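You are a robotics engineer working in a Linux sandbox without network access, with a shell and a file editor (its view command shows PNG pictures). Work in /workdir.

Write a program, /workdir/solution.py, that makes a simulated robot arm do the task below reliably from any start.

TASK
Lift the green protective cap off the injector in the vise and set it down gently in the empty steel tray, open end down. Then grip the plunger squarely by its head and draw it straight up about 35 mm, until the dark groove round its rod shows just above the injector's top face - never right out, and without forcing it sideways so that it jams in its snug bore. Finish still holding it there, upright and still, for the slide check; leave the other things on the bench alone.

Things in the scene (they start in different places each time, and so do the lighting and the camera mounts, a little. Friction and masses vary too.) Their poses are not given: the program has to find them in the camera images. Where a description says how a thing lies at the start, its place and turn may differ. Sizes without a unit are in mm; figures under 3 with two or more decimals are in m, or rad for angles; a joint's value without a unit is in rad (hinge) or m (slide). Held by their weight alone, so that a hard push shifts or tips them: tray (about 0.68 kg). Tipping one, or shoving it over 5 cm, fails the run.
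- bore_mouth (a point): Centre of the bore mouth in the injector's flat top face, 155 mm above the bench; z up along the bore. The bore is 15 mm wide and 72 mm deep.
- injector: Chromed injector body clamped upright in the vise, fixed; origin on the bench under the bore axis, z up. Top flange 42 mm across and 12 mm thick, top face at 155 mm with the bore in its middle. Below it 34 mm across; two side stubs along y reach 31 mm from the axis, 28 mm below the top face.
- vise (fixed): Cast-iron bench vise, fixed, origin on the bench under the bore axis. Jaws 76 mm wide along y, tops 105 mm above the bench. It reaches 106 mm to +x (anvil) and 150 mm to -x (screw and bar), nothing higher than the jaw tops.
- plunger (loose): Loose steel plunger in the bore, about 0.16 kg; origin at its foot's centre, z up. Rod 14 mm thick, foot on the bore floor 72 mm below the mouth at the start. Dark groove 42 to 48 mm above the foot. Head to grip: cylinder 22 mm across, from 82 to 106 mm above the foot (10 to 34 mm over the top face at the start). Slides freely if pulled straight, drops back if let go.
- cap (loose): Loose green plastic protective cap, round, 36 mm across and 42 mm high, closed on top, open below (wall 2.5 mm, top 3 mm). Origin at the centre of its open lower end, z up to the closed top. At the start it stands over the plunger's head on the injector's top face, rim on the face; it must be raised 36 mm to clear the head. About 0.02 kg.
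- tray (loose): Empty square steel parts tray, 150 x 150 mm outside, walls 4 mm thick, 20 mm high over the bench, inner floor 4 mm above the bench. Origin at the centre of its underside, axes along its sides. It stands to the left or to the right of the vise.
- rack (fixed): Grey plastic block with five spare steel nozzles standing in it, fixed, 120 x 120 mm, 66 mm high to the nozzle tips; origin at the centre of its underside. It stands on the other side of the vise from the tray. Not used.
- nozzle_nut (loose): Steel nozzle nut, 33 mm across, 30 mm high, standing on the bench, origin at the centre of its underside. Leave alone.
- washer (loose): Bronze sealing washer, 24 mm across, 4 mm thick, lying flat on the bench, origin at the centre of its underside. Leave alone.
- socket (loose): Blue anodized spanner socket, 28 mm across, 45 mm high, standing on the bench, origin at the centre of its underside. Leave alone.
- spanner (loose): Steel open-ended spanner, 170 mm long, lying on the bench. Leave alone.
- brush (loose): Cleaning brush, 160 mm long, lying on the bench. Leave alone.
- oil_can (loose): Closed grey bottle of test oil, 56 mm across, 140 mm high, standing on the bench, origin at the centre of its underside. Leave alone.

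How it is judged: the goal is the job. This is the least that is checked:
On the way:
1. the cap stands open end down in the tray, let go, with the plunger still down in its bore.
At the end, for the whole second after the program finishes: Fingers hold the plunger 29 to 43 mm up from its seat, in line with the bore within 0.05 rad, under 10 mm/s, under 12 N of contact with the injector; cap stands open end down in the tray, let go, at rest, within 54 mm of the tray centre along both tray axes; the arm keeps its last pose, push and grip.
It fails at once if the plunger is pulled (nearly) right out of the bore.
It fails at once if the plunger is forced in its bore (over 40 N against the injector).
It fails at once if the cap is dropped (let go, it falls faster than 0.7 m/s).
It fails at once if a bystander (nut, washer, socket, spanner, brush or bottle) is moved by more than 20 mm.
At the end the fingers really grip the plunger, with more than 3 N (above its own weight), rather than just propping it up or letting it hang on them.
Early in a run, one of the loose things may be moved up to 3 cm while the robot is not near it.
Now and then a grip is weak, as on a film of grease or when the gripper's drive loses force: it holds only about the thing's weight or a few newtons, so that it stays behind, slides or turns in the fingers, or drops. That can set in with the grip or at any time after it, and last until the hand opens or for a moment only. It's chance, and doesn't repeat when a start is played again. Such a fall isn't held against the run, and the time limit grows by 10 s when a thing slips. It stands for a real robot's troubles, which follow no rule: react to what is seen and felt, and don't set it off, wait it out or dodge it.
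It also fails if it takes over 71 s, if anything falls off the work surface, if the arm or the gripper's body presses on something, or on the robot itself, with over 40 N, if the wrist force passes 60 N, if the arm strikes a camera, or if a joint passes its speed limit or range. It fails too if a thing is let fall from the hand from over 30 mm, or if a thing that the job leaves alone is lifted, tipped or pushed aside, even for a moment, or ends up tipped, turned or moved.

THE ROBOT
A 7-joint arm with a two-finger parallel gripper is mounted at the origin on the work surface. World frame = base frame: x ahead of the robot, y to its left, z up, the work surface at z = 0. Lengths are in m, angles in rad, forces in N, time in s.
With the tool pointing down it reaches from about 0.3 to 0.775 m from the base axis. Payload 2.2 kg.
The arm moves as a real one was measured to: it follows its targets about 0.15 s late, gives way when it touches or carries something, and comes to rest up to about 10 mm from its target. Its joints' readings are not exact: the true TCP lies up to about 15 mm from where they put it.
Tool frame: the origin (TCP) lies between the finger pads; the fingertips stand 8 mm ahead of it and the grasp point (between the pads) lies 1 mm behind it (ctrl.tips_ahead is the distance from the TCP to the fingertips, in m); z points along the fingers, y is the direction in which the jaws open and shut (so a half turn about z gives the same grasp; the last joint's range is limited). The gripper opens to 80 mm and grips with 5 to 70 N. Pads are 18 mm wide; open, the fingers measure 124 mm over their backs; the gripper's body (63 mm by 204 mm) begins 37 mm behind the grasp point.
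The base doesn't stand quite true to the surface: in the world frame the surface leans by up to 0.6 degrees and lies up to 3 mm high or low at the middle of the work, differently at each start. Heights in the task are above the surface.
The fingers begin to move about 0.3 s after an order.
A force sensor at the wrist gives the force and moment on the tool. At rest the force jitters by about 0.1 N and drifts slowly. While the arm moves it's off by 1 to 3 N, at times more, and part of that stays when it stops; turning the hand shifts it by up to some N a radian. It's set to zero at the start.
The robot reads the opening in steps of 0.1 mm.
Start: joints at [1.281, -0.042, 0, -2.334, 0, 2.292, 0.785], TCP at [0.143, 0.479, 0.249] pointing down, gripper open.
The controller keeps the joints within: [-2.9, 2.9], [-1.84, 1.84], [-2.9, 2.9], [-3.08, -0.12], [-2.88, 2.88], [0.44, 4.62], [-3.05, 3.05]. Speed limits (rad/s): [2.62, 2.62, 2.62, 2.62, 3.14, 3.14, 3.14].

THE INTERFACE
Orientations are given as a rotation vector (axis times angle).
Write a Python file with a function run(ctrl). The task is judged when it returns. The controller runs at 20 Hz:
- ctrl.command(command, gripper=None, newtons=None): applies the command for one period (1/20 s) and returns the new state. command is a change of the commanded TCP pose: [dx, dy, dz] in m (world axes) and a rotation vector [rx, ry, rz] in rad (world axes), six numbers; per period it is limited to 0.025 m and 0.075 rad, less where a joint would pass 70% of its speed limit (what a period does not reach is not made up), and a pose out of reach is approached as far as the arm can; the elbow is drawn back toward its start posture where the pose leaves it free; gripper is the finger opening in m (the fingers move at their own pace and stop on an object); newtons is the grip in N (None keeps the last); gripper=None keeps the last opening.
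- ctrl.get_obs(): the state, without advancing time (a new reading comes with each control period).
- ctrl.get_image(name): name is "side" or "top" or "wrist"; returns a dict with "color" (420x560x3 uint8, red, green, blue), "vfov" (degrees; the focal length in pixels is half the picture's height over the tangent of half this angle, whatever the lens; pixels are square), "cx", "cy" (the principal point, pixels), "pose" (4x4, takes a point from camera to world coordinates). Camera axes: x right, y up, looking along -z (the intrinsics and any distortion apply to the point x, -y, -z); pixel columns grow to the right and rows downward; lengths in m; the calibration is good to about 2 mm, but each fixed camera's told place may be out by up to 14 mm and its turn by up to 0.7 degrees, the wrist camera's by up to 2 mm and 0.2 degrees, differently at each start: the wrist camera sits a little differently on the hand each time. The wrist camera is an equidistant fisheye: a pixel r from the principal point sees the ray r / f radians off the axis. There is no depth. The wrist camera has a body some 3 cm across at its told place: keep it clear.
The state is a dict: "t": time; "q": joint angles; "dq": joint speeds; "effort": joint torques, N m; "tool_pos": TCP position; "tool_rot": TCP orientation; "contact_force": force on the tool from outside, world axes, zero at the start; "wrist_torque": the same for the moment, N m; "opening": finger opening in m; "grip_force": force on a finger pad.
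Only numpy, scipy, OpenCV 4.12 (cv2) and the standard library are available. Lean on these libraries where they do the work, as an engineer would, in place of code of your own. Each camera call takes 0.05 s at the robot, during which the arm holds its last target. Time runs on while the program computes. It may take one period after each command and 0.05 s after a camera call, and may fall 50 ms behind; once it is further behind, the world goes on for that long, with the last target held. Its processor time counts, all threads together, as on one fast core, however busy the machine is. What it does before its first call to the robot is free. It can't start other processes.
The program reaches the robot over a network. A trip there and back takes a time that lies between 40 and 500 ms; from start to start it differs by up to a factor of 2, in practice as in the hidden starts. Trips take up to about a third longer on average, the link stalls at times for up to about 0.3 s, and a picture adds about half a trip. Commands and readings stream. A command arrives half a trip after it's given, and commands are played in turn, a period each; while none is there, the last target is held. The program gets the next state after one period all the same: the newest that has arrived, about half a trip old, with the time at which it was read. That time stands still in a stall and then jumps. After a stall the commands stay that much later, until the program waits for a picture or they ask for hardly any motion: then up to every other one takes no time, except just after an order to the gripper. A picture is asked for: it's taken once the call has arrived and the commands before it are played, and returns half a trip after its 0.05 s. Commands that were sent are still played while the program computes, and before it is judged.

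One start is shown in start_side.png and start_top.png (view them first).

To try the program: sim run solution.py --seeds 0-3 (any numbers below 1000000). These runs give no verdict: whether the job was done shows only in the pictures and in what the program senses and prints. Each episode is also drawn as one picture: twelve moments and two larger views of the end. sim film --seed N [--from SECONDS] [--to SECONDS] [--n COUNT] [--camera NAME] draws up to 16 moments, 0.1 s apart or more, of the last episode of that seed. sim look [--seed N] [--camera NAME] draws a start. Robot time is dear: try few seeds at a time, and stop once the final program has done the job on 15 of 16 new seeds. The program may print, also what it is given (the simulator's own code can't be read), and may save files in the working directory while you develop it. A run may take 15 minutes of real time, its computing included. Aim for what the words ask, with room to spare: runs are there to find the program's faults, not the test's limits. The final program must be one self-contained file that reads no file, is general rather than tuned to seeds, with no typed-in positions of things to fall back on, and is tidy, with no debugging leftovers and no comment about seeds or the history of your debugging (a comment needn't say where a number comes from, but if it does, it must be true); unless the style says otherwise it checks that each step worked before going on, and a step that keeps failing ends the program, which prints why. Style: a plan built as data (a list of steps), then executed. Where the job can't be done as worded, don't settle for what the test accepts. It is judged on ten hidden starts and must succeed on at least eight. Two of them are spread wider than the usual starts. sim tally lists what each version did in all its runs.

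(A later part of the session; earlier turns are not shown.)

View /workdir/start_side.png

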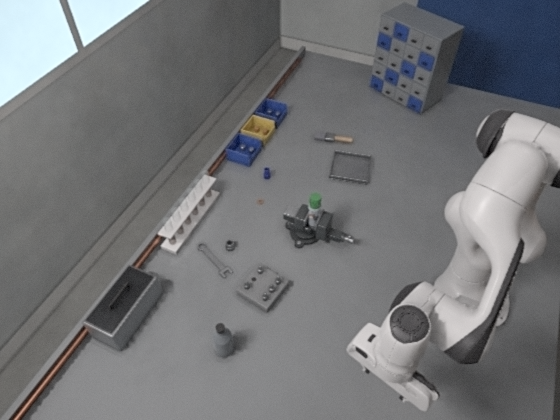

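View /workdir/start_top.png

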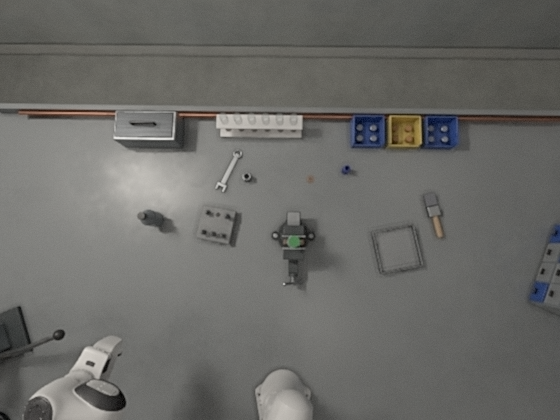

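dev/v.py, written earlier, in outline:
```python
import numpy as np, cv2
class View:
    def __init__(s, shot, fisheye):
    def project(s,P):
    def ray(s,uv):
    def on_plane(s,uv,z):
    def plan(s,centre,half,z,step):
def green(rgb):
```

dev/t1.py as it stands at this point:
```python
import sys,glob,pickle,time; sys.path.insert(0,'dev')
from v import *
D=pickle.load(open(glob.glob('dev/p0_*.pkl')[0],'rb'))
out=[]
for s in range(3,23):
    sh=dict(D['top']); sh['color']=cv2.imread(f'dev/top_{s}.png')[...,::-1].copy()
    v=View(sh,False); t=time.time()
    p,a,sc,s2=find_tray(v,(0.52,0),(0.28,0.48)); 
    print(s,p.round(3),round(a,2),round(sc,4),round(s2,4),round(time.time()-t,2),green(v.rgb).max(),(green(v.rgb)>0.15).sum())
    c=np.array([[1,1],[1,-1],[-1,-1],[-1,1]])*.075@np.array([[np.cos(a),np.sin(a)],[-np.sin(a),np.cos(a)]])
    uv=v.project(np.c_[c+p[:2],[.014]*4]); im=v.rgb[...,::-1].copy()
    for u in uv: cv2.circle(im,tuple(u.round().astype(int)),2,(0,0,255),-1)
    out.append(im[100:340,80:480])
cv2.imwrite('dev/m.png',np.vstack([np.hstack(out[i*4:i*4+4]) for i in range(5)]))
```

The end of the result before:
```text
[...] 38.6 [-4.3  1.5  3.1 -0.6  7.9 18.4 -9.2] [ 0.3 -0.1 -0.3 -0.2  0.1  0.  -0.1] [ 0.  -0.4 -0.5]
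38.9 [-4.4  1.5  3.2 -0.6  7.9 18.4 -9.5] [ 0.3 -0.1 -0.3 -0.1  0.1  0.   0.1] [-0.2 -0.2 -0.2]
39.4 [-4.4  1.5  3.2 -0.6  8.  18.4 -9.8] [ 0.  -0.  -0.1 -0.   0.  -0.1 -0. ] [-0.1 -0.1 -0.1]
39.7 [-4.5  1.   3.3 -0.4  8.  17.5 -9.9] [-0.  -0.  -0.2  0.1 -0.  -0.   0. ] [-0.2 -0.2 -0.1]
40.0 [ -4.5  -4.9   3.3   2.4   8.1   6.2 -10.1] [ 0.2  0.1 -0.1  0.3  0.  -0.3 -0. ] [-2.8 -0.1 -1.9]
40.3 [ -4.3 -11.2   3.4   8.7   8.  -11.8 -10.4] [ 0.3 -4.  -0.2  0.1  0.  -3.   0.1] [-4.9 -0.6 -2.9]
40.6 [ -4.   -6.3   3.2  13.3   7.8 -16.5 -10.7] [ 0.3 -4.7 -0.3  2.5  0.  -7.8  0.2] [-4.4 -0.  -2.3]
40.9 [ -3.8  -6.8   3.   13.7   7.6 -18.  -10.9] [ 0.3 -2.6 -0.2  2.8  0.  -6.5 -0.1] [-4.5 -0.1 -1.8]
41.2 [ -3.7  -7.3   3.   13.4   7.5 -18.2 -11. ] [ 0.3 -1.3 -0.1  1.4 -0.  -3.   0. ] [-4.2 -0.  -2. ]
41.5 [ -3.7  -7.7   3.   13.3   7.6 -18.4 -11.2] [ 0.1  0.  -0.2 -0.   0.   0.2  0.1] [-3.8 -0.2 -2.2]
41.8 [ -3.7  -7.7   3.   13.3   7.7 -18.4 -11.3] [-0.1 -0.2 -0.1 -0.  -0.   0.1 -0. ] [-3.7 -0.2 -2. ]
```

```bash
cd /workdir && cat > dev/v2.py <<'E'
from v import *
from scipy.optimize import least_squares
from scipy.spatial.transform import Rotation as Rot
UP=np.array([0,0,1.])
def unit(v): return v/np.linalg.norm(v,axis=-1,keepdims=True)
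def ring(n): a=np.arange(n)*2*np.pi/n; return np.c_[np.cos(a),np.sin(a),np.zeros(n)]
def frame(axis):
    u=unit(np.cross(axis,np.eye(3)[np.abs(axis).argmin()])); return np.array([u,np.cross(axis,u),axis])
def outline(v):
    m=cv2.morphologyEx((green(v.rgb)>0.16).astype(np.uint8),cv2.MORPH_OPEN,np.ones((3,3)))
    c=max(cv2.findContours(m,cv2.RETR_EXTERNAL,cv2.CHAIN_APPROX_NONE)[0],key=cv2.contourArea)[:,0].astype(float)
    return c
def sil(v,c):
    rays=v.ray(c[::max(1,len(c)//120)]); F=frame(unit(rays.mean(0))); N=ring(72)[:,:2]
    flat=lambda d:(d@F[:2].T)/(d@F[2])[:,None]@N.T
    seen=flat(rays)
    def res(centre,axis,r=0.018,h=0.021):
        rim=ring(32)@frame(axis)*r+centre-v.o
        return (seen-flat(np.vstack([rim+axis*h,rim-axis*h])).max(0)).max(1)*v.f+0.5
    return res
def edge_score(v,grad,P,T):
    uv=v.project(P); t=unit(v.project(P+T*1e-4)-uv).astype(np.float32); uv=uv.astype(np.float32)
    g=cv2.remap(grad,uv[...,0],uv[...,1],cv2.INTER_LINEAR)
    across=np.abs(g[...,0]*t[...,1]-g[...,1]*t[...,0]); along=np.abs(g[...,0]*t[...,0]+g[...,1]*t[...,1])
    return np.sqrt(np.clip(across-along,0,0.08)).mean(-1)
def grad_of(v,s=1.0):
    g=np.log(cv2.GaussianBlur(cv2.cvtColor(v.rgb,cv2.COLOR_RGB2GRAY).astype(np.float32),(0,0),s)+20)
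    return np.dstack([cv2.Sobel(g,cv2.CV_32F,1,0,scale=1/8),cv2.Sobel(g,cv2.CV_32F,0,1,scale=1/8)])
def grid(*ax): return np.stack(np.meshgrid(*ax,indexing='ij'),-1).reshape(-1,len(ax))
def plunger_model(v,mouth):
    to=unit((v.o-mouth)*[1,1,0]); side=np.cross(UP,to); R=ring(40); T=np.cross(UP,R); vis=R@to>-0.45
    d=np.linalg.norm((v.o-mouth)[:2]); k=0.011/d
    zs=np.linspace(.012,.032,8)[:,None]*UP
    P=[R*.0107+UP*.034,R[vis]*.021]+[zs+.011*(to*k+s*side*np.sqrt(1-k*k)) for s in(1,-1)]
    return np.vstack(P),np.vstack([T,T[vis],np.tile(UP,(16,1))])
def find_mouth(v,guess):
    P,T=plunger_model(v,guess)
    for s,span,n in((1.5,.009,13),(0.8,.0015,9)):
        a=np.linspace(-span,span,n); C=guess+grid(a,a,a); sc=edge_score(v,grad_of(v,s),C[:,None]+P,T); guess=C[sc.argmax()]
    return guess,sc.max()
E
cat > dev/t2.py <<'E'
import sys,pickle,time; sys.path.insert(0,'dev')
from v2 import *
np.set_printoptions(precision=1,suppress=True)
log,ims=pickle.load(open('dev/rec_71990.pkl','rb'))
for r in(.018,.0184):
  for i in (2,3,4,5,6,7,8,9):
    v=View(ims[i][1],True); c=outline(v); res=sil(v,c); o=ims[i][2]; t=time.time()
    x0=v.o+v.ray(c.mean(0))*0.022*v.f/np.sqrt(cv2.contourArea(c.astype(np.float32))/np.pi)
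    f=least_squares(lambda x:res(x*1e-3,UP,r),x0*1e3,loss='cauchy',f_scale=1.0)
    g=least_squares(lambda x:res(x[:3]*1e-3,unit(np.r_[x[3:]/30,1]),r),np.r_[f.x,0,0],loss='cauchy',f_scale=1.0)
    print(i,f.x,Rot.from_rotvec(o['tool_rot']).inv().apply(f.x-o['tool_pos']*1e3),np.median(abs(f.fun)).round(2),'|',g.x[:3],g.x[3:]/30*57.3,np.median(abs(g.fun)).round(2),round(time.time()-t,2))
L=[]
for i in (10,11,12):
    v=View(ims[i][1],True); t=time.time(); m,sc=find_mouth(v,np.array([.615,-.036,.158])); print(i,m*1e3,sc,time.time()-t)
    im=cv2.resize(v.rgb[160:400,140:340,::-1],None,fx=2.6,fy=2.6,interpolation=cv2.INTER_CUBIC)
    for u in v.project(plunger_model(v,m)[0]+m): cv2.circle(im,tuple(((u-[140,160]+.5)*2.6).astype(int)),1,(0,0,255),-1)
    L.append(im)
cv2.imwrite('dev/m.png',np.hstack(L))

def find_bottle(v,z0=0):
    C=grid(np.arange(.25,.8,.004),np.arange(-.65,.65,.004),[z0])
    to=unit((v.o-C)*[1,1,0])[:,None]; side=np.cross(UP,to)
    zs=np.linspace(.01,.09,6)[:,None]*UP; a=np.linspace(-1.3,1.3,8)[:,None]; g=grad_of(v,0.8)
    parts=[(s*.028*side+zs,UP) for s in(1,-1)]+[(.028*(to*np.cos(a)+side*np.sin(a)),side*np.cos(a)-to*np.sin(a)),(-.028*(to*np.cos(a)+side*np.sin(a))+UP*.1,side*np.cos(a)-to*np.sin(a))]
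    sc=np.concatenate([np.prod([edge_score(v,g,(C[:,None]+P)[k:k+30000],np.broadcast_to(T,P.shape)[k:k+30000])+.02 for P,T in parts],0)**.25 for k in range(0,len(C),30000)])
    i=sc.argmax(); return C[i],sc[i],sc[np.linalg.norm(C-C[i],axis=1)>.05].max()
out=[]
for s in range(3,23):
    sh=dict(ims[0][1]); sh['color']=cv2.imread(f'dev/top_{s}.png')[...,::-1].copy(); v=View(sh,False); t=time.time()
    b,sc,s2=find_bottle(v); print(s,b*1e3,round(sc,3),round(s2,3),round(time.time()-t,2))
    u=v.project(b).astype(int); out.append(cv2.resize(v.rgb[u[1]-30:u[1]+30,u[0]-30:u[0]+30,::-1],None,fx=4,fy=4,interpolation=cv2.INTER_CUBIC))
cv2.imwrite('dev/p.png',np.vstack([np.hstack(out[i*5:i*5+5]) for i in range(4)]))
E
python3 dev/t2.py
```

View /workdir/dev/m.png

View /workdir/dev/p.png

```text
2 [612.4 -42.5 171.9] [ 11.    4.7 117.8] 0.71 | [612.8 -39.7 182.1] [1.4 6.4] 0.36 0.13
3 [612.2 -40.1 176.7] [ 0.4 -2.6 48.5] 0.48 | [612.8 -38.2 179.8] [1.  4.3] 0.44 0.08
4 [612.  -38.6 178.2] [ 1.1 -0.5  7.2] 1.15 | [612.4 -37.5 179. ] [0.8 4.1] 0.71 0.1
5 [613.1 -38.4 178.6] [1.3 0.6 6.8] 1.06 | [613.5 -36.9 179.3] [1.3 5.6] 1.0 0.1
6 [619.8 -38.7 242.1] [1.6 0.5 6.9] 1.27 | [620.3 -37.4 242.9] [0.7 6.1] 1.05 0.08
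7 [ 470.2 -275.8  245.1] [1.7 0.8 6.7] 1.28 | [ 470.5 -274.6  245.6] [1.8 4.6] 1.06 0.13
8 [ 464.7 -275.1   52.7] [0.6 0.5 7.2] 1.67 | [ 465.2 -273.1   54. ] [2.3 7. ] 1.08 0.07
9 [ 469.9 -276.9   18.4] [ 0.3 -1.6 79.4] 0.75 | [ 469.7 -276.    20.4] [1.8 2.1] 0.78 0.1
2 [612.1 -43.6 168.2] [  9.9   4.4 121.5] 0.7 | [612.6 -40.8 178.2] [1.4 6.3] 0.36 0.13
3 [611.9 -41.2 174.7] [-0.7 -3.  50.5] 0.5 | [612.4 -39.9 176.7] [0.  3.1] 0.5 0.09
4 [611.7 -39.7 176.9] [ 0.1 -0.8  8.6] 0.96 | [612.  -38.8 177.4] [0.7 3.6] 0.77 0.11
5 [612.8 -39.5 177.1] [0.2 0.3 8.3] 0.95 | [613.1 -38.2 177.8] [1.3 4.7] 1.03 0.14
6 [619.5 -39.8 240.6] [0.5 0.2 8.3] 1.3 | [619.9 -38.6 241.3] [0.8 5.6] 1.18 0.21
7 [ 469.8 -276.8  243.7] [0.7 0.5 8. ] 1.24 | [ 470.2 -276.   244.1] [1.2 3.5] 0.91 0.12
8 [ 464.4 -276.1   51.5] [-0.4  0.2  8.5] 1.75 | [ 464.6 -274.6   52.4] [2.5 4.6] 0.94 0.14
9 [ 469.5 -278.1   15.7] [-0.8 -1.9 82.1] 0.72 | [ 469.6 -278.    16. ] [-0.   0.7] 0.66 0.14
10 [612.8 -39.7 155.4] 0.21344583 0.2032012939453125
11 [612.4 -39.7 155. ] 0.2085997 0.19663310050964355
12 [612.4 -38.2 156.5] 0.1942522 0.2011547088623047
3 [610. 478.   0.] 0.211 0.188 1.0
4 [626.  18.   0.] 0.224 0.202 0.77
5 [606. -78.   0.] 0.246 0.234 0.72
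6 [ 686. -118.    0.] 0.201 0.166 0.83
7 [542. -62.   0.] 0.192 0.187 0.81
8 [486. 114.   0.] 0.234 0.203 0.76
9 [ 522. -162.    0.] 0.234 0.216 0.72
10 [726.  58.   0.] 0.206 0.192 0.73
11 [554. -78.   0.] 0.221 0.216 0.82
12 [618. 174.   0.] 0.209 0.189 0.83
13 [614. 422.   0.] 0.258 0.186 0.73
14 [638. -94.   0.] 0.21 0.197 0.82
15 [574. 126.   0.] 0.21 0.205 0.77
16 [610. -18.   0.] 0.211 0.211 0.79
17 [566. -54.   0.] 0.21 0.196 0.79
18 [534. -38.   0.] 0.209 0.19 0.76
19 [586. -62.   0.] 0.214 0.183 1.03
20 [494. -54.   0.] 0.232 0.201 0.87
21 [478.  54.   0.] 0.218 0.201 0.79
22 [470.  18.   0.] 0.205 0.2 0.93
```

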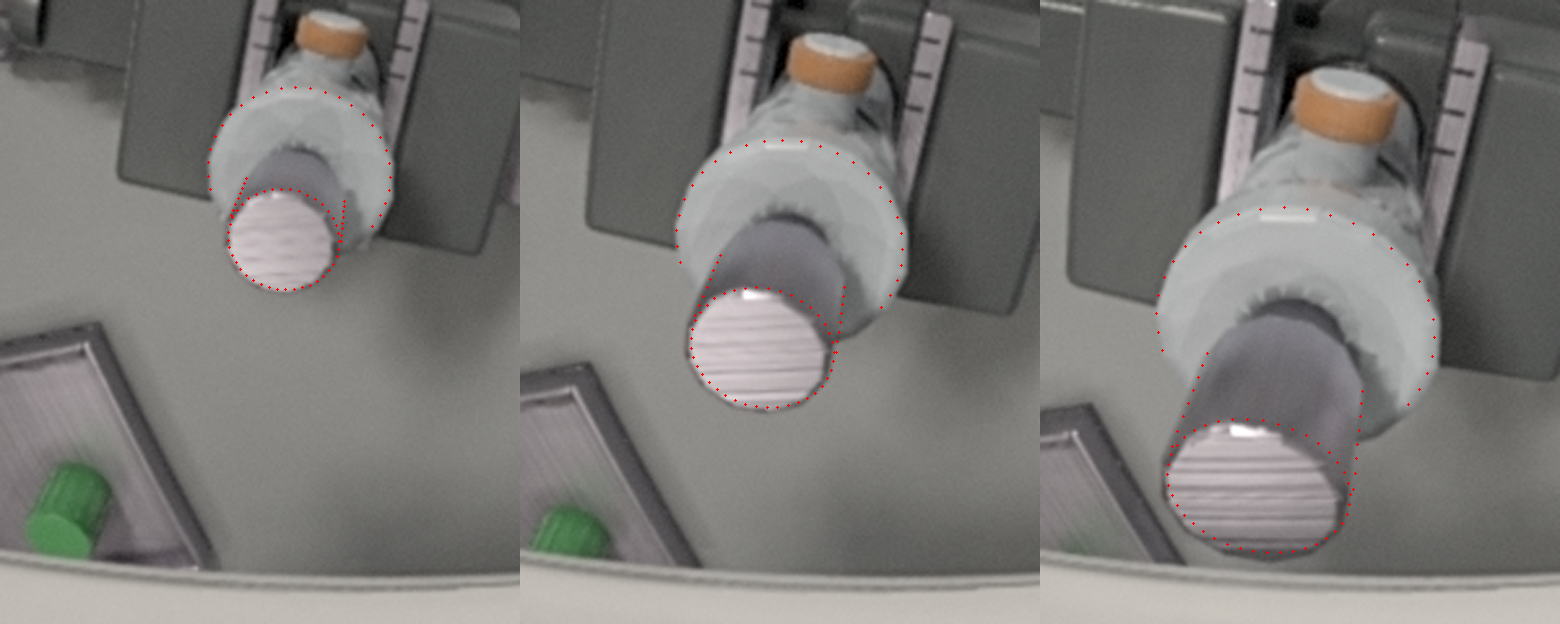

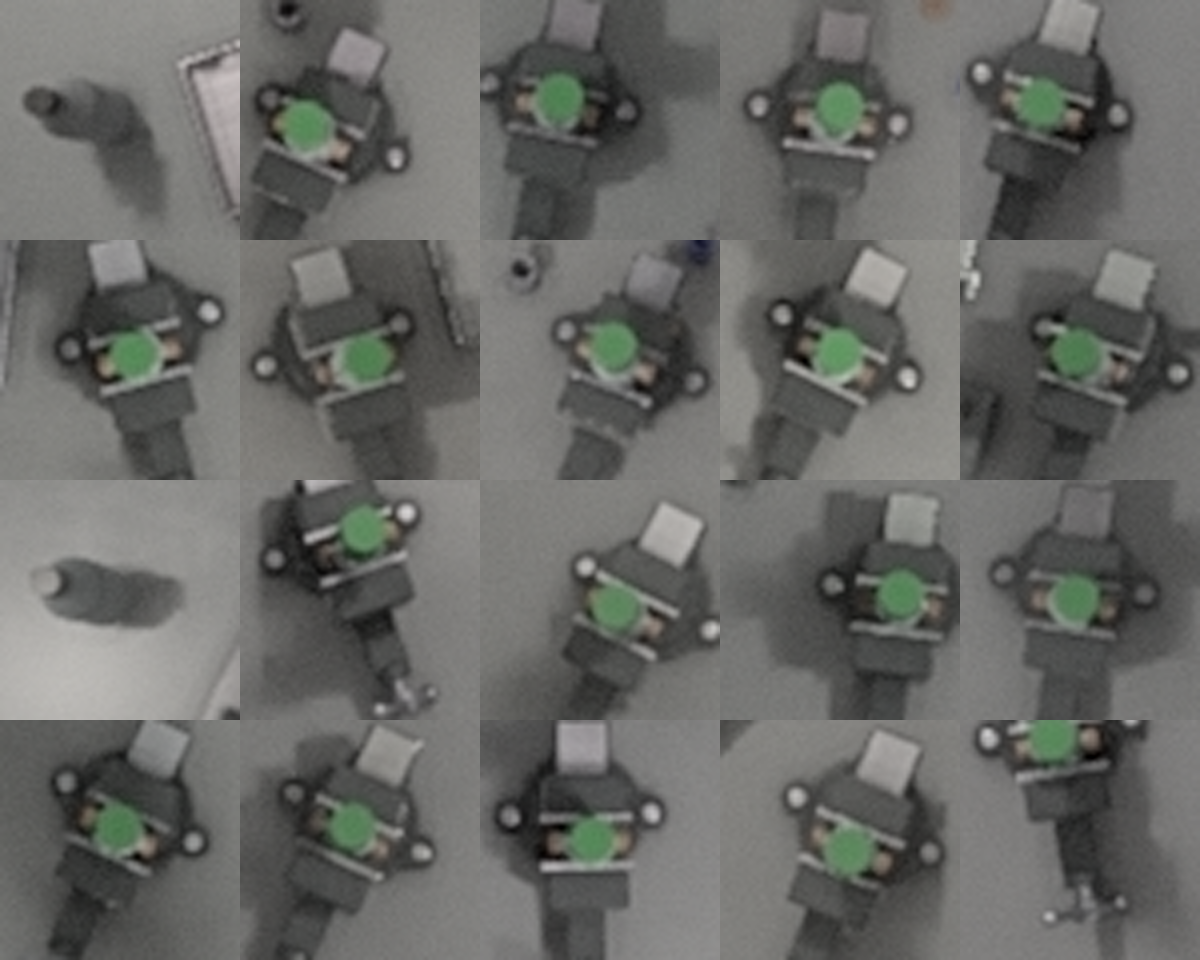

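```bash
cd /workdir && cat > solution.py <<'E'
"""Uncap the injector, stand the cap in the tray, then draw the plunger up and hold it.

The job is the list PLAN at the end of the file. Every step checks its own result and
raises StepFailed if it is wrong; the plan then says how to back out and where to resume.
Units are metres, radians, newtons and seconds. A hand pose is (x, y, z, yaw, pitch),
so the jaws always shut horizontally; pitch 0 points the fingers straight down.
"""
from collections import Counter, deque, namedtuple

import cv2
import numpy as np
from scipy.optimize import least_squares
from scipy.spatial.transform import Rotation

# Dimensions of the things
MOUTH_HEIGHT, FLANGE_RADIUS = 0.155, 0.021
CAP_RADIUS, CAP_HALF = 0.018, 0.021
HEAD_RADIUS, HEAD_BOTTOM, HEAD_TOP = 0.011, 0.010, 0.034  # over the mouth, when seated
ROD_RADIUS, GROOVE_DEPTH, GROOVE_WIDTH = 0.007, 0.027, 0.006  # its middle, when seated
TRAY_HALF, TRAY_FLOOR, TRAY_RIM = 0.073, 0.004, 0.020  # to the middle of the walls
BOTTLE_RADIUS, BOTTLE_HEIGHT = 0.028, 0.140
VISE_HEIGHT = 0.105

# The robot
PERIOD = 0.05
FULL_OPENING = 0.08
LINKS = [(0, 0.333, 0), (0, 0, -1), (0, 0.316, 1), (0.0825, 0, 1),  # a, d, quarter twists
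         (-0.0825, 0.384, -1), (0, 0, 1), (0.088, 0, 1)]
WRIST_TO_TCP = 0.21
JOINT_RANGE = np.array([[-2.9, -1.84, -2.9, -3.08, -2.88, 0.44, -3.05],
                        [2.9, 1.84, 2.9, -0.12, 2.88, 4.62, 3.05]])
FRICTION_LAG = np.array([4, 11, 4, 11, 11, 20, 11]) * 1e-3  # a joint stops this far short
CAMERA_IN_HAND = np.array([0.069, 0.018, -0.085])

# Choices
TRAVEL_HEIGHT = 0.25
CAP_GRIP, PLUNGER_GRIP = 15.0, 18.0
CAP_GRIP_RISE = 0.008  # the cap is gripped this far above its middle
RIGHTING_PITCH = np.radians(40)
DRAW, DRAW_TOLERANCE = 0.0355, 0.003
MAX_FAILURES = 4

UP = np.array([0.0, 0.0, 1.0])

Cap = namedtuple("Cap", "centre axis")  # the axis points to the closed end
Tray = namedtuple("Tray", "centre turn")
Step = namedtuple("Step", "name action back_out resume_at")


class StepFailed(Exception):
    pass


def require(condition, complaint):
    if not condition:
        raise StepFailed(complaint)


# ---------------------------------------------------------------- geometry

def norm(v):
    return np.linalg.norm(v, axis=-1)


def unit(v):
    return v / norm(v)[..., None]


def heading(angle):
    return np.stack([np.cos(angle), np.sin(angle), np.zeros_like(angle)], -1)


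def ring(count):
    return heading(np.arange(count) * 2 * np.pi / count)


def grid(*axes):
    return np.stack(np.meshgrid(*axes, indexing="ij"), -1).reshape(-1, len(axes))


def frame_about(axis):
    """Rows: two unit vectors square to the axis, then the axis."""
    first = unit(np.cross(axis, np.eye(3)[np.abs(axis).argmin()]))
    return np.array([first, np.cross(axis, first), axis])


def angle_between(a, b):
    return np.arccos(np.clip(a @ b, -1, 1))


def hand_rotation(yaw, pitch):
    return Rotation.from_euler("ZYX", [yaw, pitch, np.pi])


def jacobian(q):
    rot, origin, axes, origins = np.eye(3), np.zeros(3), [], []
    for (a, d, twist), angle in zip(LINKS, q):
        c, s, straight = np.cos(angle), np.sin(angle), 1 - abs(twist)
        origin = origin + a * rot[:, 0]
        rot = rot @ np.array([[c, -s, 0], [straight * s, straight * c, -twist],
                              [twist * s, twist * c, straight]])
        origin = origin + d * rot[:, 2]
        axes.append(rot[:, 2])
        origins.append(origin)
    tcp = origin + WRIST_TO_TCP * rot[:, 2]
    return np.hstack([np.cross(axes, tcp - np.array(origins)), axes]).T


# ---------------------------------------------------------------- seeing

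class View:
    """One picture with its camera model."""

    def __init__(self, shot, fisheye):
        self.rgb, self.fisheye = shot["color"], fisheye
        self.focal = self.rgb.shape[0] / 2 / np.tan(np.radians(shot["vfov"]) / 2)
        self.principal = np.array([shot["cx"], shot["cy"]])
        pose = np.asarray(shot["pose"])
        self.rot, self.origin = pose[:3, :3] * [1, -1, -1], pose[:3, 3]
        self.shade = np.log(cv2.cvtColor(self.rgb, cv2.COLOR_RGB2GRAY).astype(np.float32) + 20)

    def project(self, points):
        p = (points - self.origin) @ self.rot
        if self.fisheye:
            off_axis = np.hypot(p[..., 0], p[..., 1]) + 1e-12
            scale = np.arctan2(off_axis, p[..., 2]) / off_axis
        else:
            scale = 1 / p[..., 2]
        return self.principal + self.focal * p[..., :2] * scale[..., None]

    def ray(self, pixels):
        m = (pixels - self.principal) / self.focal
        r = norm(m)[..., None] + 1e-12
        angle = r if self.fisheye else np.arctan(r)
        return np.concatenate([m / r * np.sin(angle), np.cos(angle)], -1) @ self.rot.T

    def at_height(self, pixel, height):
        ray = self.ray(pixel)
        return self.origin + ray * (height - self.origin[2]) / ray[2]

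    def sample(self, image, points):
        """The image's values where an (n, m, 3) array of world points is seen."""
        return cv2.remap(image, self.project(points).astype(np.float32), None,
                         cv2.INTER_LINEAR, borderMode=cv2.BORDER_REPLICATE)

    def edge_fit(self, points, tangents, blur):
        """How well each of n outlines of m points lies along edges in the picture."""
        smooth = cv2.GaussianBlur(self.shade, (0, 0), blur)
        slope = self.sample(np.dstack(np.gradient(smooth)[::-1]), points)
        t = unit(self.project(points + 1e-4 * tangents) - self.project(points))
        across = np.abs(slope[..., 0] * t[..., 1] - slope[..., 1] * t[..., 0])
        along = np.abs((slope * t).sum(-1))
        return np.sqrt(np.clip(across - along, 0, 0.08)).mean(-1)


def green_outline(view):
    """Pixels round the largest green patch, or None."""
    red, green, blue = cv2.split(cv2.GaussianBlur(view.rgb, (3, 3), 0).astype(np.float32))
    mask = ((green - np.maximum(red, blue)) / (green + 15) > 0.14).astype(np.uint8)
    mask = cv2.morphologyEx(mask, cv2.MORPH_OPEN, np.ones((3, 3)))
    patches = cv2.findContours(mask, cv2.RETR_EXTERNAL, cv2.CHAIN_APPROX_NONE)[0]
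    patches = [p for p in patches if cv2.contourArea(p) > 25]
    return max(patches, key=cv2.contourArea)[:, 0].astype(np.float32) if patches else None


def fit_cap(view, axes, free_axis=False):
    """Fit the cap's silhouette, trying each of the axes; None if no cap is seen."""
    outline = green_outline(view)
    if outline is None:
        return None
    rays = view.ray(outline[::max(1, len(outline) // 100)])
    facing, normals, circle = frame_about(unit(rays.mean(0))), ring(60)[:, :2], ring(24)

    def extents(directions):
        flat = directions @ facing.T
        return flat[:, :2] / flat[:, 2:] @ normals.T

    seen = extents(rays)
    apparent_radius = np.sqrt(cv2.contourArea(outline) / np.pi) / view.focal
    start = view.origin + facing[2] * 1.2 * CAP_RADIUS / apparent_radius

    def fit(first_axis):
        basis = frame_about(first_axis)

        def cap_of(x):
            axis = unit(first_axis + x[3:] / 30 @ basis[:2]) if free_axis else first_axis
            return Cap(start + x[:3] * 1e-3, axis)

        def pixels_outside(x):
            centre, axis = cap_of(x)
            rim = circle @ frame_about(axis) * (CAP_RADIUS + 0.0005) + centre - view.origin
            hull = extents(np.vstack([rim + CAP_HALF * axis, rim - CAP_HALF * axis])).max(0)
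            return (seen - hull).max(1) * view.focal + 1.0

        result = least_squares(pixels_outside, np.zeros(5 if free_axis else 3), loss="cauchy",
                               f_scale=1.5, x_scale=5.0, max_nfev=25, xtol=1e-3, ftol=1e-3)
        return result.cost, cap_of(result.x)

    return min(map(fit, axes), key=lambda found: found[0])[1]


def find_tray(view, centre, reach, step=0.003):
    """Search a plan view of the bench for a square of the tray's size with a plain inside."""
    offsets = np.arange(-reach - 0.11, reach + 0.11, step)
    size = len(offsets)
    square = grid(offsets, offsets, [0.0]).reshape(size, size, 3)
    smooth = cv2.GaussianBlur(view.shade, (0, 0), 0.7)
    half = round(TRAY_HALF / step)
    length, best = half - 2, (-np.inf, None)
    for turn in np.radians(np.arange(0, 90, 3)):
        points = square @ Rotation.from_euler("z", turn).as_matrix().T + centre
        rows, cols = np.clip(np.gradient(view.sample(smooth, points)), -0.05, 0.05)
        walls = [cv2.blur(np.abs(cv2.blur(rows, (length, 1))), (1, 3)),
                 cv2.blur(np.abs(cv2.blur(cols, (1, length))), (3, 1))]
        halves = [np.roll(np.sqrt(np.abs(wall)), (out, along), (k, 1 - k))
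                  for k, wall in enumerate(walls)
                  for out in (-half, half) for along in (-length // 2, length // 2)]
        inside = cv2.blur(np.minimum(np.hypot(rows, cols), 0.05), (2 * half - 10,) * 2)
        score = np.where(norm(square) < reach, np.mean(halves, 0) ** 2 - 0.5 * inside, -1)
        if score.max() > best[0]:
            best = score.max(), Tray(points.reshape(-1, 3)[score.argmax()], turn)
    return best[1] if best[0] > 0.012 else None


def find_vise(view, mouth):
    """The vise as upright cylinders (x, y, radius, height) along its long axis."""
    axes = ring(72)[:36]
    along = np.r_[-0.13:-0.05:0.005, 0.05:0.13:0.005]
    middle = np.r_[mouth[:2], 0.07]
    edges = np.hypot(*np.gradient(cv2.GaussianBlur(view.shade, (0, 0), 1.0)))
    busy = cv2.GaussianBlur(np.minimum(edges, 0.05), (0, 0), 5.0)
    axis = axes[view.sample(busy, middle + axes[:, None] * along[:, None]).mean(1).argmax()]
    jaws = [[*(mouth + s * axis)[:2], 0.045, VISE_HEIGHT] for s in np.linspace(-0.12, 0.12, 9)]
    return np.array(jaws + [[*mouth[:2], 0.032, MOUTH_HEIGHT + HEAD_TOP]])


def find_bottles(view, tray, vise):
    """The two most bottle-like things near the tray, as upright cylinders."""
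    offsets = np.arange(-0.22, 0.22, 0.004)
    feet = grid(offsets, offsets, [0.0]) + tray.centre * [1, 1, 0]
    free = norm(feet[:, None, :2] - vise[:, :2]).min(1) > 0.075
    feet = feet[free & (np.abs(in_tray(tray, feet)).max(1) > TRAY_HALF + BOTTLE_RADIUS)]
    near = unit((view.origin - feet) * [1, 1, 0])[:, None]
    side = np.cross(UP, near)
    angles, heights = np.linspace(-1.3, 1.3, 8)[:, None], np.linspace(0.01, 0.09, 6)[:, None]
    arc = BOTTLE_RADIUS * (near * np.cos(angles) + side * np.sin(angles))
    parts = [(BOTTLE_RADIUS * side + heights * UP, UP), (heights * UP - BOTTLE_RADIUS * side, UP),
             (arc, unit(np.cross(UP, arc))), (0.1 * UP - arc, unit(np.cross(UP, arc)))]
    score = np.prod([view.edge_fit(feet[:, None] + p, t, 0.8) + 0.02 for p, t in parts], 0)
    first = feet[score.argmax()]
    second = feet[np.where(norm(feet - first) > 0.06, score, 0).argmax()]
    return np.array([[*foot[:2], BOTTLE_RADIUS, BOTTLE_HEIGHT] for foot in (first, second)])


def in_tray(tray, points):
    """Level offsets from the tray's centre along its sides."""
    return (points - tray.centre) @ heading(tray.turn + np.array([0, np.pi / 2])).T


def search_outline(view, points, tangents, guess, span):
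    """Shift an outline about the guess to where it fits best; returns the place and fit."""
    for blur, reach, count in ((1.5, span, 13), (0.8, span / 6, 9)):
        shifts = np.linspace(-reach, reach, count)
        places = guess + grid(shifts, shifts, shifts)
        score = view.edge_fit(places[:, None] + points, tangents, blur)
        guess = places[score.argmax()]
    return guess, score.max()


def find_mouth(view, guess, span):
    """The bore mouth, from the outlines of the flange and of the seated plunger's head."""
    near = unit((view.origin - guess) * [1, 1, 0])
    circle = ring(40)
    unhidden = circle[circle @ near > -0.45]
    lean = HEAD_RADIUS / norm((view.origin - guess)[:2])
    flank = np.cross(UP, near) * np.sqrt(1 - lean ** 2)
    heights = np.linspace(HEAD_BOTTOM, HEAD_TOP, 10)[1:-1, None] * UP
    points = np.vstack([circle * (HEAD_RADIUS - 0.0003) + HEAD_TOP * UP, unhidden * FLANGE_RADIUS,
                        *(heights + HEAD_RADIUS * (lean * near + s * flank) for s in (1, -1))])
    tangents = np.vstack([np.cross(UP, circle), np.cross(UP, unhidden), np.tile(UP, (16, 1))])
    return search_outline(view, points, tangents, guess, span)


# ---------------------------------------------------------------- moving

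class Arm:
    """Moves the hand through poses, leading each joint's target by its friction lag."""

    def __init__(self, ctrl):
        self.ctrl, self.state = ctrl, ctrl.get_obs()
        self.recent = deque([self.state], maxlen=4)
        self.sent = self.position, self.rotation
        yaw, pitch, _ = self.rotation.as_euler("ZYX")
        self.pose = np.r_[self.position, yaw, pitch]
        self.lead = np.zeros(7)
        self.give = np.zeros(6)  # offset by which the hand has yielded to a load
        self.trips = []

    @property
    def position(self):
        return np.array(self.state["tool_pos"])

    @property
    def rotation(self):
        return Rotation.from_rotvec(self.state["tool_rot"])

    @property
    def opening(self):
        return self.state["opening"]

    @property
    def wrench(self):
        return np.mean([np.r_[s["contact_force"], s["wrist_torque"]] for s in self.recent], 0)

    def look(self, camera="wrist"):
        asked = self.ctrl.get_obs()["t"]
        shot = self.ctrl.get_image(camera)
        self.state = self.ctrl.get_obs()
        self.trips.append((self.state["t"] - asked - PERIOD) / 1.5)
        return View(shot, fisheye=camera == "wrist")

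    def tick(self, pose=None, **grip):
        """One control period, aiming at the pose."""
        jac = jacobian(self.state["q"])
        if pose is not None:
            turn = hand_rotation(*pose[3:]) * hand_rotation(*self.pose[3:]).inv()
            motion = np.linalg.pinv(jac) @ np.r_[pose[:3] - self.pose[:3], turn.as_rotvec()]
            rate = np.minimum(20 * np.abs(motion), 0.012)
            self.lead += np.clip(FRICTION_LAG * np.sign(motion) - self.lead, -rate, rate)
            self.pose = pose
        offset = jac @ self.lead + self.give
        rotation = Rotation.from_rotvec(offset[3:]) * hand_rotation(*self.pose[3:])
        shift = self.pose[:3] + offset[:3] - self.sent[0]
        turn = (rotation * self.sent[1].inv()).as_rotvec()
        shift, turn = shift / max(1, norm(shift) / 0.025), turn / max(1, norm(turn) / 0.075)
        self.sent = self.sent[0] + shift, Rotation.from_rotvec(turn) * self.sent[1]
        self.state = self.ctrl.command(np.r_[shift, turn], **grip)
        if self.state["t"] > self.recent[-1]["t"]:
            self.recent.append(self.state)

    def wait(self, seconds):
        end = self.state["t"] + seconds
        while self.state["t"] < end:
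            self.tick()

    def rest(self):
        """Wait until the orders given have been played and the hand has stopped."""
        self.wait(0.25 + np.median(self.trips))
        for _ in range(20):
            before, now = self.recent[-3], self.recent[-1]
            if norm(np.subtract(now["tool_pos"], before["tool_pos"])) < 0.0004:
                return
            self.tick()

    def move(self, goal, speed=0.4, each_period=None):
        """Go straight to a pose, easing in and out."""
        start, change = self.pose, goal - self.pose
        distance, turn = norm(change[:3]), norm(change[3:])
        seconds = max(1.5 * distance / speed, np.sqrt(5 * distance), 1.5 * turn / 1.1, 0.2)
        for u in np.linspace(0, 1, int(np.ceil(seconds / PERIOD)) + 1)[1:]:
            self.tick(start + change * u * u * (3 - 2 * u))
            if each_period:
                each_period()

    def rise(self, height, speed=0.4, each_period=None):
        self.move(self.pose + [0, 0, height, 0, 0], speed, each_period)

    def travel(self, goal, each_period=None):
        """Go up, across over everything on the bench, and down to a pose."""
        if self.pose[2] < TRAVEL_HEIGHT - 0.02:
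            self.rise(TRAVEL_HEIGHT - self.pose[2], each_period=each_period)
        self.move(np.r_[goal[:2], max(goal[2], TRAVEL_HEIGHT), goal[3:]], each_period=each_period)
        if goal[2] < TRAVEL_HEIGHT:
            self.move(goal, each_period=each_period)

    def error(self):
        turn = hand_rotation(*self.pose[3:]) * self.rotation.inv()
        return np.r_[self.pose[:3] - self.position, turn.as_rotvec()]

    def settle(self, tolerance, tries=3):
        """Trim the joints' leads until the measured pose is the wanted one."""
        self.rest()
        for _ in range(tries):
            error = self.error()
            if norm(error[:3]) < tolerance and norm(error[3:5]) < 6 * tolerance:
                break
            short = np.linalg.pinv(jacobian(self.state["q"])) @ error
            way = np.sign(short)
            lead = way * np.maximum(way * (self.lead + short), 0.8 * FRICTION_LAG)
            change = np.where(np.abs(short) > 0.001, lead - self.lead, short)
            for _ in range(3):
                self.lead += change / 3
                self.tick()
            self.rest()
        require(norm(self.error()[:3]) < 0.008, "the arm does not reach its pose")

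    def close(self, newtons):
        self.tick(gripper=0.0, newtons=newtons)
        self._await_fingers(lambda: self.state["grip_force"] > 0.8 * newtons or self.opening < 0.005)
        self.wait(0.15)

    def open(self, width=FULL_OPENING):
        self.tick(gripper=width)
        self._await_fingers(lambda: abs(self.opening - width) < 0.004)

    def _await_fingers(self, done):
        end = self.state["t"] + 2.0
        while not done() and self.state["t"] < end:
            self.tick()


def hand_spheres(opening):
    """The hand as spheres (x, y, z, radius) in the tool frame."""
    body = grid([-0.022, 0.022], np.linspace(-0.092, 0.092, 9), [-0.048, -0.085], [0.01])
    fingers = [[0, s * (opening / 2 + 0.011), z, 0.011] for s in (1, -1) for z in (-0.003, -0.025)]
    wrist = [[0, 0, -0.14, 0.055], [0, 0, -0.21, 0.06]]
    return np.vstack([body, fingers, wrist, [*CAMERA_IN_HAND, 0.02]])


def clearances(poses, obstacles, opening):
    """Least gap between the hand in each pose and each group of upright cylinders."""
    spheres = hand_spheres(opening)
    rotations = Rotation.from_euler("ZYX", np.c_[poses[:, 3:], np.full(len(poses), np.pi)])
    centres = (spheres[:, :3] @ rotations.inv().as_matrix() + poses[:, None, :3])[:, :, None]
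    gaps = []
    for group in obstacles:
        beside = norm(centres[..., :2] - group[:, :2]) - group[:, 2]
        above = centres[..., 2] - group[:, 3]
        outside = np.hypot(np.maximum(beside, 0), np.maximum(above, 0))
        gaps.append((outside + np.minimum(np.maximum(beside, above), 0) - spheres[:, 3:]).min((1, 2)))
    return np.array(gaps).T


def last_joint(places, yaws):
    """About where the last joint stands with the hand over a place."""
    return np.arctan2(places[..., 1], places[..., 0]) - yaws + np.pi / 4


# ---------------------------------------------------------------- the job

class Job:
    """What is known of the scene, and the steps of the plan."""

    def __init__(self, ctrl):
        self.arm = Arm(ctrl)
        self.mouth = self.tray = self.vise = self.bottles = self.yaw = None
        self.cap = self.held = None  # the cap in the world and in the tool frame
        self.unloaded = self.seated_height = None

    def bench(self):
        return self.mouth[2] - MOUTH_HEIGHT

    def obstacles(self):
        edge = np.linspace(-1, 1, 11)
        outline = TRAY_HALF * np.vstack([grid(edge, [-1, 1]), grid([-1, 1], edge)])
        walls = self.tray.centre + outline @ heading(self.tray.turn + np.array([0, np.pi / 2]))
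        walls = np.c_[walls[:, :2], np.tile([0.003, TRAY_RIM], (len(walls), 1))]
        return [group + [0, 0, 0, self.bench()]
                for group in (self.vise, self.bottles[:1], self.bottles[1:], walls)]

    def set_down_pose(self, held):
        """The hand pose that stands the held cap near the tray's middle with most room."""
        pitch = np.arctan2(-held.axis[0], -held.axis[2])
        pitch = pitch if abs(pitch) > 0.15 else 0.0
        choices = grid(*[[-0.015, 0, 0.015]] * 2, np.radians(np.arange(-150, 240, 15)))
        for place in (self.tray.centre, self.mouth):
            choices = choices[np.abs(last_joint(place, choices[:, 2])) < 2.6]
        hang = Rotation.from_euler("z", choices[:, 2]).apply(hand_rotation(0, pitch).apply(held.centre))
        centres = np.c_[self.tray.centre[:2] + choices[:, :2],
                        np.full(len(choices), self.bench() + TRAY_FLOOR + CAP_HALF)]
        poses = np.c_[centres - hang, choices[:, 2], np.full(len(choices), pitch)]
        gaps = clearances(poses, self.obstacles(), 0.06)
        cost = (np.exp(-gaps / 0.02) @ [1, 1, 0.3, 0.1] + 3 * norm(choices[:, :2])
                + 0.015 * np.abs(choices[:, 2] - self.arm.pose[3]))
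        print("set down", poses[cost.argmin()], gaps[cost.argmin()])
        return poses[cost.argmin()]

    def survey(self):
        top = self.arm.look("top")
        outline = green_outline(top)
        require(outline is not None, "the cap is not seen")
        place = top.at_height(outline.mean(0), MOUTH_HEIGHT + 1.6 * CAP_HALF)
        self.mouth = np.r_[place[:2], MOUTH_HEIGHT]
        self.tray = find_tray(top, np.r_[place[:2], 0.7 * TRAY_RIM], 0.56, step=0.004)
        require(self.tray is not None, "the tray is not seen")
        self.vise = find_vise(top, self.mouth)
        self.bottles = find_bottles(top, self.tray, self.vise)
        print(self.mouth, self.tray, self.vise[[0, -2]], self.bottles)
        self.yaw = self.set_down_pose(Cap(CAP_GRIP_RISE * UP, -UP))[3]

    def locate_cap(self):
        arm = self.arm
        centre = self.mouth + CAP_HALF * UP
        arm.travel(np.r_[centre + 0.085 * UP, self.yaw, 0])
        for height in (0.045, None):
            arm.rest()
            cap = fit_cap(arm.look(), [UP])
            print("cap", cap, arm.error())
            require(cap is not None and norm(cap.centre - centre) < 0.05, "the cap is not seen")
            centre = cap.centre
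            if height:
                arm.move(np.r_[centre + height * UP, self.yaw, 0])
        self.cap = cap
        shift = centre - CAP_HALF * UP - self.mouth
        self.mouth = self.mouth + shift
        self.tray = Tray(self.tray.centre + shift, self.tray.turn)
        self.vise[:, :2] += shift[:2]
        self.bottles[:, :2] += shift[:2]

    def grip_cap(self):
        arm = self.arm
        arm.move(np.r_[self.cap.centre + CAP_GRIP_RISE * UP, self.yaw, 0], speed=0.1)
        arm.settle(0.002)
        print("at cap", arm.error())
        arm.close(CAP_GRIP)
        self.check_cap_between_fingers()
        to_tool = arm.rotation.inv()
        self.held = Cap(to_tool.apply(self.cap.centre - arm.position), to_tool.apply(self.cap.axis))

    def check_cap_between_fingers(self):
        require(abs(self.arm.opening - 2 * CAP_RADIUS) < 0.005, "the cap is not between the fingers")

    def see_held_cap(self):
        arm = self.arm
        arm.rest()
        view = arm.look()
        self.check_cap_between_fingers()
        cap = fit_cap(view, [arm.rotation.apply(self.held.axis)], free_axis=True)
        to_tool = arm.rotation.inv()
        print("held", self.held, to_tool.apply(cap.centre - arm.position), to_tool.apply(cap.axis))
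        return view

    def lift_cap(self):
        self.arm.rise(0.06, speed=0.09, each_period=self.check_cap_between_fingers)

    def carry_cap(self):
        arm = self.arm
        arm.travel(np.r_[self.tray.centre[:2], TRAVEL_HEIGHT, self.yaw, 0], self.check_cap_between_fingers)
        tray = find_tray(self.see_held_cap(), self.tray.centre, 0.06)
        print("tray", self.tray, tray)
        require(tray is not None, "the tray is not seen from above")
        self.tray = tray

    def set_cap_down(self):
        arm = self.arm
        goal = self.set_down_pose(self.held)
        above = np.r_[goal[:2], TRAVEL_HEIGHT, goal[3:]]
        if norm(above - arm.pose) > 0.01:
            arm.move(above)
        arm.move(goal + [0, 0, 0.02, 0, 0], each_period=self.check_cap_between_fingers)
        self.see_held_cap()
        free = arm.wrench[2]
        while arm.position[2] > goal[2] - 0.015 and arm.pose[2] > goal[2] - 0.03:
            arm.tick(arm.pose - [0, 0, 0.014 * PERIOD, 0, 0])
            if arm.wrench[2] - free > 2.0:
                break
        print("touch", arm.position[2] - goal[2], arm.wrench[2] - free)
        arm.rise(0.002)
        arm.open(0.06)

    def check_cap(self):
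        arm = self.arm
        arm.rise(0.06)
        arm.tick(gripper=FULL_OPENING)
        arm.rest()
        cap = fit_cap(arm.look(), [UP], free_axis=True)
        print("placed", cap, in_tray(self.tray, cap.centre))

    def locate_plunger(self):
        arm = self.arm
        arm.travel(np.r_[self.mouth + 0.09 * UP, self.yaw, 0])
        arm.rest()
        rough, fit = find_mouth(arm.look(), self.mouth, 0.009)
        print("mouth", self.mouth, rough, fit)
        arm.move(np.r_[rough + 0.055 * UP, self.yaw, 0])
        arm.settle(0.002, tries=1)
        mouth, fit = find_mouth(arm.look(), rough, 0.006)
        print("mouth", mouth, fit)
        self.mouth = mouth

    def grip_plunger(self):
        arm = self.arm
        arm.move(np.r_[self.mouth + (HEAD_BOTTOM + HEAD_TOP) / 2 * UP, self.yaw, 0], speed=0.08)
        arm.settle(0.0008)
        print("at head", arm.error())
        self.unloaded = arm.wrench
        arm.close(PLUNGER_GRIP)
        require(abs(arm.opening - 2 * HEAD_RADIUS) < 0.003, "the head is not between the fingers")
        arm.look()
        print("gripped", arm.error(), arm.wrench - self.unloaded, arm.opening)
        self.seated_height = arm.position[2]

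    def yield_sideways(self):
        arm = self.arm
        load = arm.wrench - self.unloaded
        lever = WRIST_TO_TCP + arm.position[2] - self.mouth[2]
        side = np.array([-load[4], load[3]]) / lever
        arm.give[:2] += 0.0012 * PERIOD * side

    def draw_plunger(self):
        arm = self.arm
        arm.rise(DRAW, speed=0.025, each_period=self.yield_sideways)
        for _ in range(4):
            for _ in range(12):
                arm.tick()
                self.yield_sideways()
            short = self.seated_height + DRAW - arm.position[2]
            print("draw", short, arm.wrench - self.unloaded, arm.error(), arm.give)
            if abs(short) < 0.001:
                break
            arm.rise(short, speed=0.02, each_period=self.yield_sideways)
        arm.look()


PLAN = [Step(f.__name__, f, None, None) for f in (
    Job.survey, Job.locate_cap, Job.grip_cap, Job.lift_cap, Job.carry_cap, Job.set_cap_down,
    Job.check_cap, Job.locate_plunger, Job.grip_plunger, Job.draw_plunger)]


def run(ctrl):
    job = Job(ctrl)
    for step in PLAN:
        print(f"{job.arm.state['t']:.1f} {step.name}")
        step.action(job)
E
cat > dev/t3.py <<'E'
import sys,pickle,time; sys.path.insert(0,'.')
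from solution import *
np.set_printoptions(precision=3,suppress=True)
log,ims=pickle.load(open('dev/rec_71990.pkl','rb'))
out=[]
for s in range(3,23):
    sh=dict(ims[0][1]); sh['color']=cv2.imread(f'dev/top_{s}.png')[...,::-1].copy()
    class C:
        def get_obs(s): return ims[0][2]
        def get_image(s,n): return sh
    j=Job(C()); t=time.time(); j.survey(); print(s,time.time()-t); v=View(sh,False); im=v.rgb[...,::-1].copy()
    P=j.set_down_pose(Cap(.008*UP,-UP))
    for g,col in zip(j.obstacles(),[(0,0,255),(255,0,255),(255,255,0),(0,255,255)]):
        for c in g: cv2.circle(im,tuple(v.project(np.r_[c[:2],0]).round().astype(int)),int(c[2]*275),col)
    for c in hand_spheres(.06): cv2.circle(im,tuple(v.project((hand_rotation(*P[3:]).apply(c[:3])+P[:3])*[1,1,0]).round().astype(int)),int(c[3]*275),(255,0,0))
    out.append(im[100:340,80:480])
cv2.imwrite('dev/m.png',np.vstack([np.hstack(out[i*4:i*4+4]) for i in range(5)]))
E
python3 dev/t3.py | grep -E "^set down|^[0-9]" | uniq
```

View /workdir/dev/m.png

```text
set down [0.603 0.317 0.033 1.309 0.   ] [0.328 0.068 0.038 0.029]
3 1.0065383911132812
set down [0.603 0.317 0.033 1.309 0.   ] [0.328 0.068 0.038 0.029]
set down [0.496 0.287 0.033 1.833 0.   ] [0.092 0.074 0.027 0.026]
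4 1.037489652633667
set down [0.496 0.287 0.033 1.833 0.   ] [0.092 0.074 0.027 0.026]
set down [ 0.46  -0.275  0.033  1.571  0.   ] [0.142 0.1   0.073 0.024]
5 0.9543459415435791
set down [ 0.46  -0.275  0.033  1.571  0.   ] [0.142 0.1   0.073 0.024]
set down [ 0.567 -0.394  0.033  1.571  0.   ] [0.164 0.092 0.151 0.023]
6 1.0057346820831299
set down [ 0.567 -0.394  0.033  1.571  0.   ] [0.164 0.092 0.151 0.023]
set down [0.592 0.245 0.033 0.785 0.   ] [0.152 0.111 0.128 0.033]
7 0.9816732406616211
set down [0.592 0.245 0.033 0.785 0.   ] [0.152 0.111 0.128 0.033]
set down [0.555 0.301 0.033 1.833 0.   ] [0.1   0.134 0.077 0.025]
8 0.910742998123169
set down [0.555 0.301 0.033 1.833 0.   ] [0.1   0.134 0.077 0.025]
set down [ 0.614 -0.322  0.033  0.     0.   ] [0.052 0.044 0.032 0.012]
9 0.8992025852203369
set down [ 0.614 -0.322  0.033  0.     0.   ] [0.052 0.044 0.032 0.012]
set down [0.626 0.315 0.033 1.309 0.   ] [0.14  0.069 0.133 0.027]
10 0.7776830196380615
set down [0.626 0.315 0.033 1.309 0.   ] [0.14  0.069 0.133 0.027]
set down [0.472 0.201 0.033 0.785 0.   ] [0.105 0.046 0.053 0.018]
11 0.8514540195465088
set down [0.472 0.201 0.033 0.785 0.   ] [0.105 0.046 0.053 0.018]
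set down [ 0.455 -0.165  0.033  2.88   0.   ] [0.126 0.042 0.018 0.023]
12 0.894622802734375
set down [ 0.455 -0.165  0.033  2.88   0.   ] [0.126 0.042 0.018 0.023]
set down [ 0.513 -0.341  0.033  1.309  0.   ] [0.28  0.039 0.12  0.022]
13 0.9386003017425537
set down [ 0.513 -0.341  0.033  1.309  0.   ] [0.28  0.039 0.12  0.022]
set down [0.512 0.299 0.033 0.785 0.   ] [0.261 0.1   0.035 0.032]
14 0.788283109664917
set down [0.512 0.299 0.033 0.785 0.   ] [0.261 0.1   0.035 0.032]
set down [0.598 0.374 0.033 1.309 0.   ] [0.178 0.139 0.059 0.027]
15 0.7624938488006592
set down [0.598 0.374 0.033 1.309 0.   ] [0.178 0.139 0.059 0.027]
set down [ 0.451 -0.335  0.033  2.618  0.   ] [0.132 0.115 0.022 0.029]
16 0.9620575904846191
set down [ 0.451 -0.335  0.033  2.618  0.   ] [0.132 0.115 0.022 0.029]
set down [0.403 0.229 0.033 2.356 0.   ] [0.127 0.147 0.031 0.025]
17 0.8490195274353027
set down [0.403 0.229 0.033 2.356 0.   ] [0.127 0.147 0.031 0.025]
set down [ 0.638  0.329  0.033 -1.309  0.   ] [0.224 0.077 0.042 0.03 ]
18 0.8546783924102783
set down [ 0.638  0.329  0.033 -1.309  0.   ] [0.224 0.077 0.042 0.03 ]
set down [0.524 0.206 0.033 1.309 0.   ] [0.119 0.055 0.086 0.025]
19 0.7569675445556641
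set down [0.524 0.206 0.033 1.309 0.   ] [0.119 0.055 0.086 0.025]
set down [ 0.57  -0.324  0.033  1.309  0.   ] [0.162 0.06  0.06  0.026]
20 0.9393908977508545
set down [ 0.57  -0.324  0.033  1.309  0.   ] [0.162 0.06  0.06  0.026]
set down [ 0.4   -0.324  0.033  0.     0.   ] [0.213 0.104 0.025 0.023]
21 0.9775745868682861
set down [ 0.4   -0.324  0.033  0.     0.   ] [0.213 0.104 0.025 0.023]
set down [0.509 0.289 0.033 0.785 0.   ] [0.111 0.105 0.038 0.029]
22 0.9623093605041504
set down [0.509 0.289 0.033 0.785 0.   ] [0.111 0.105 0.038 0.029]
```

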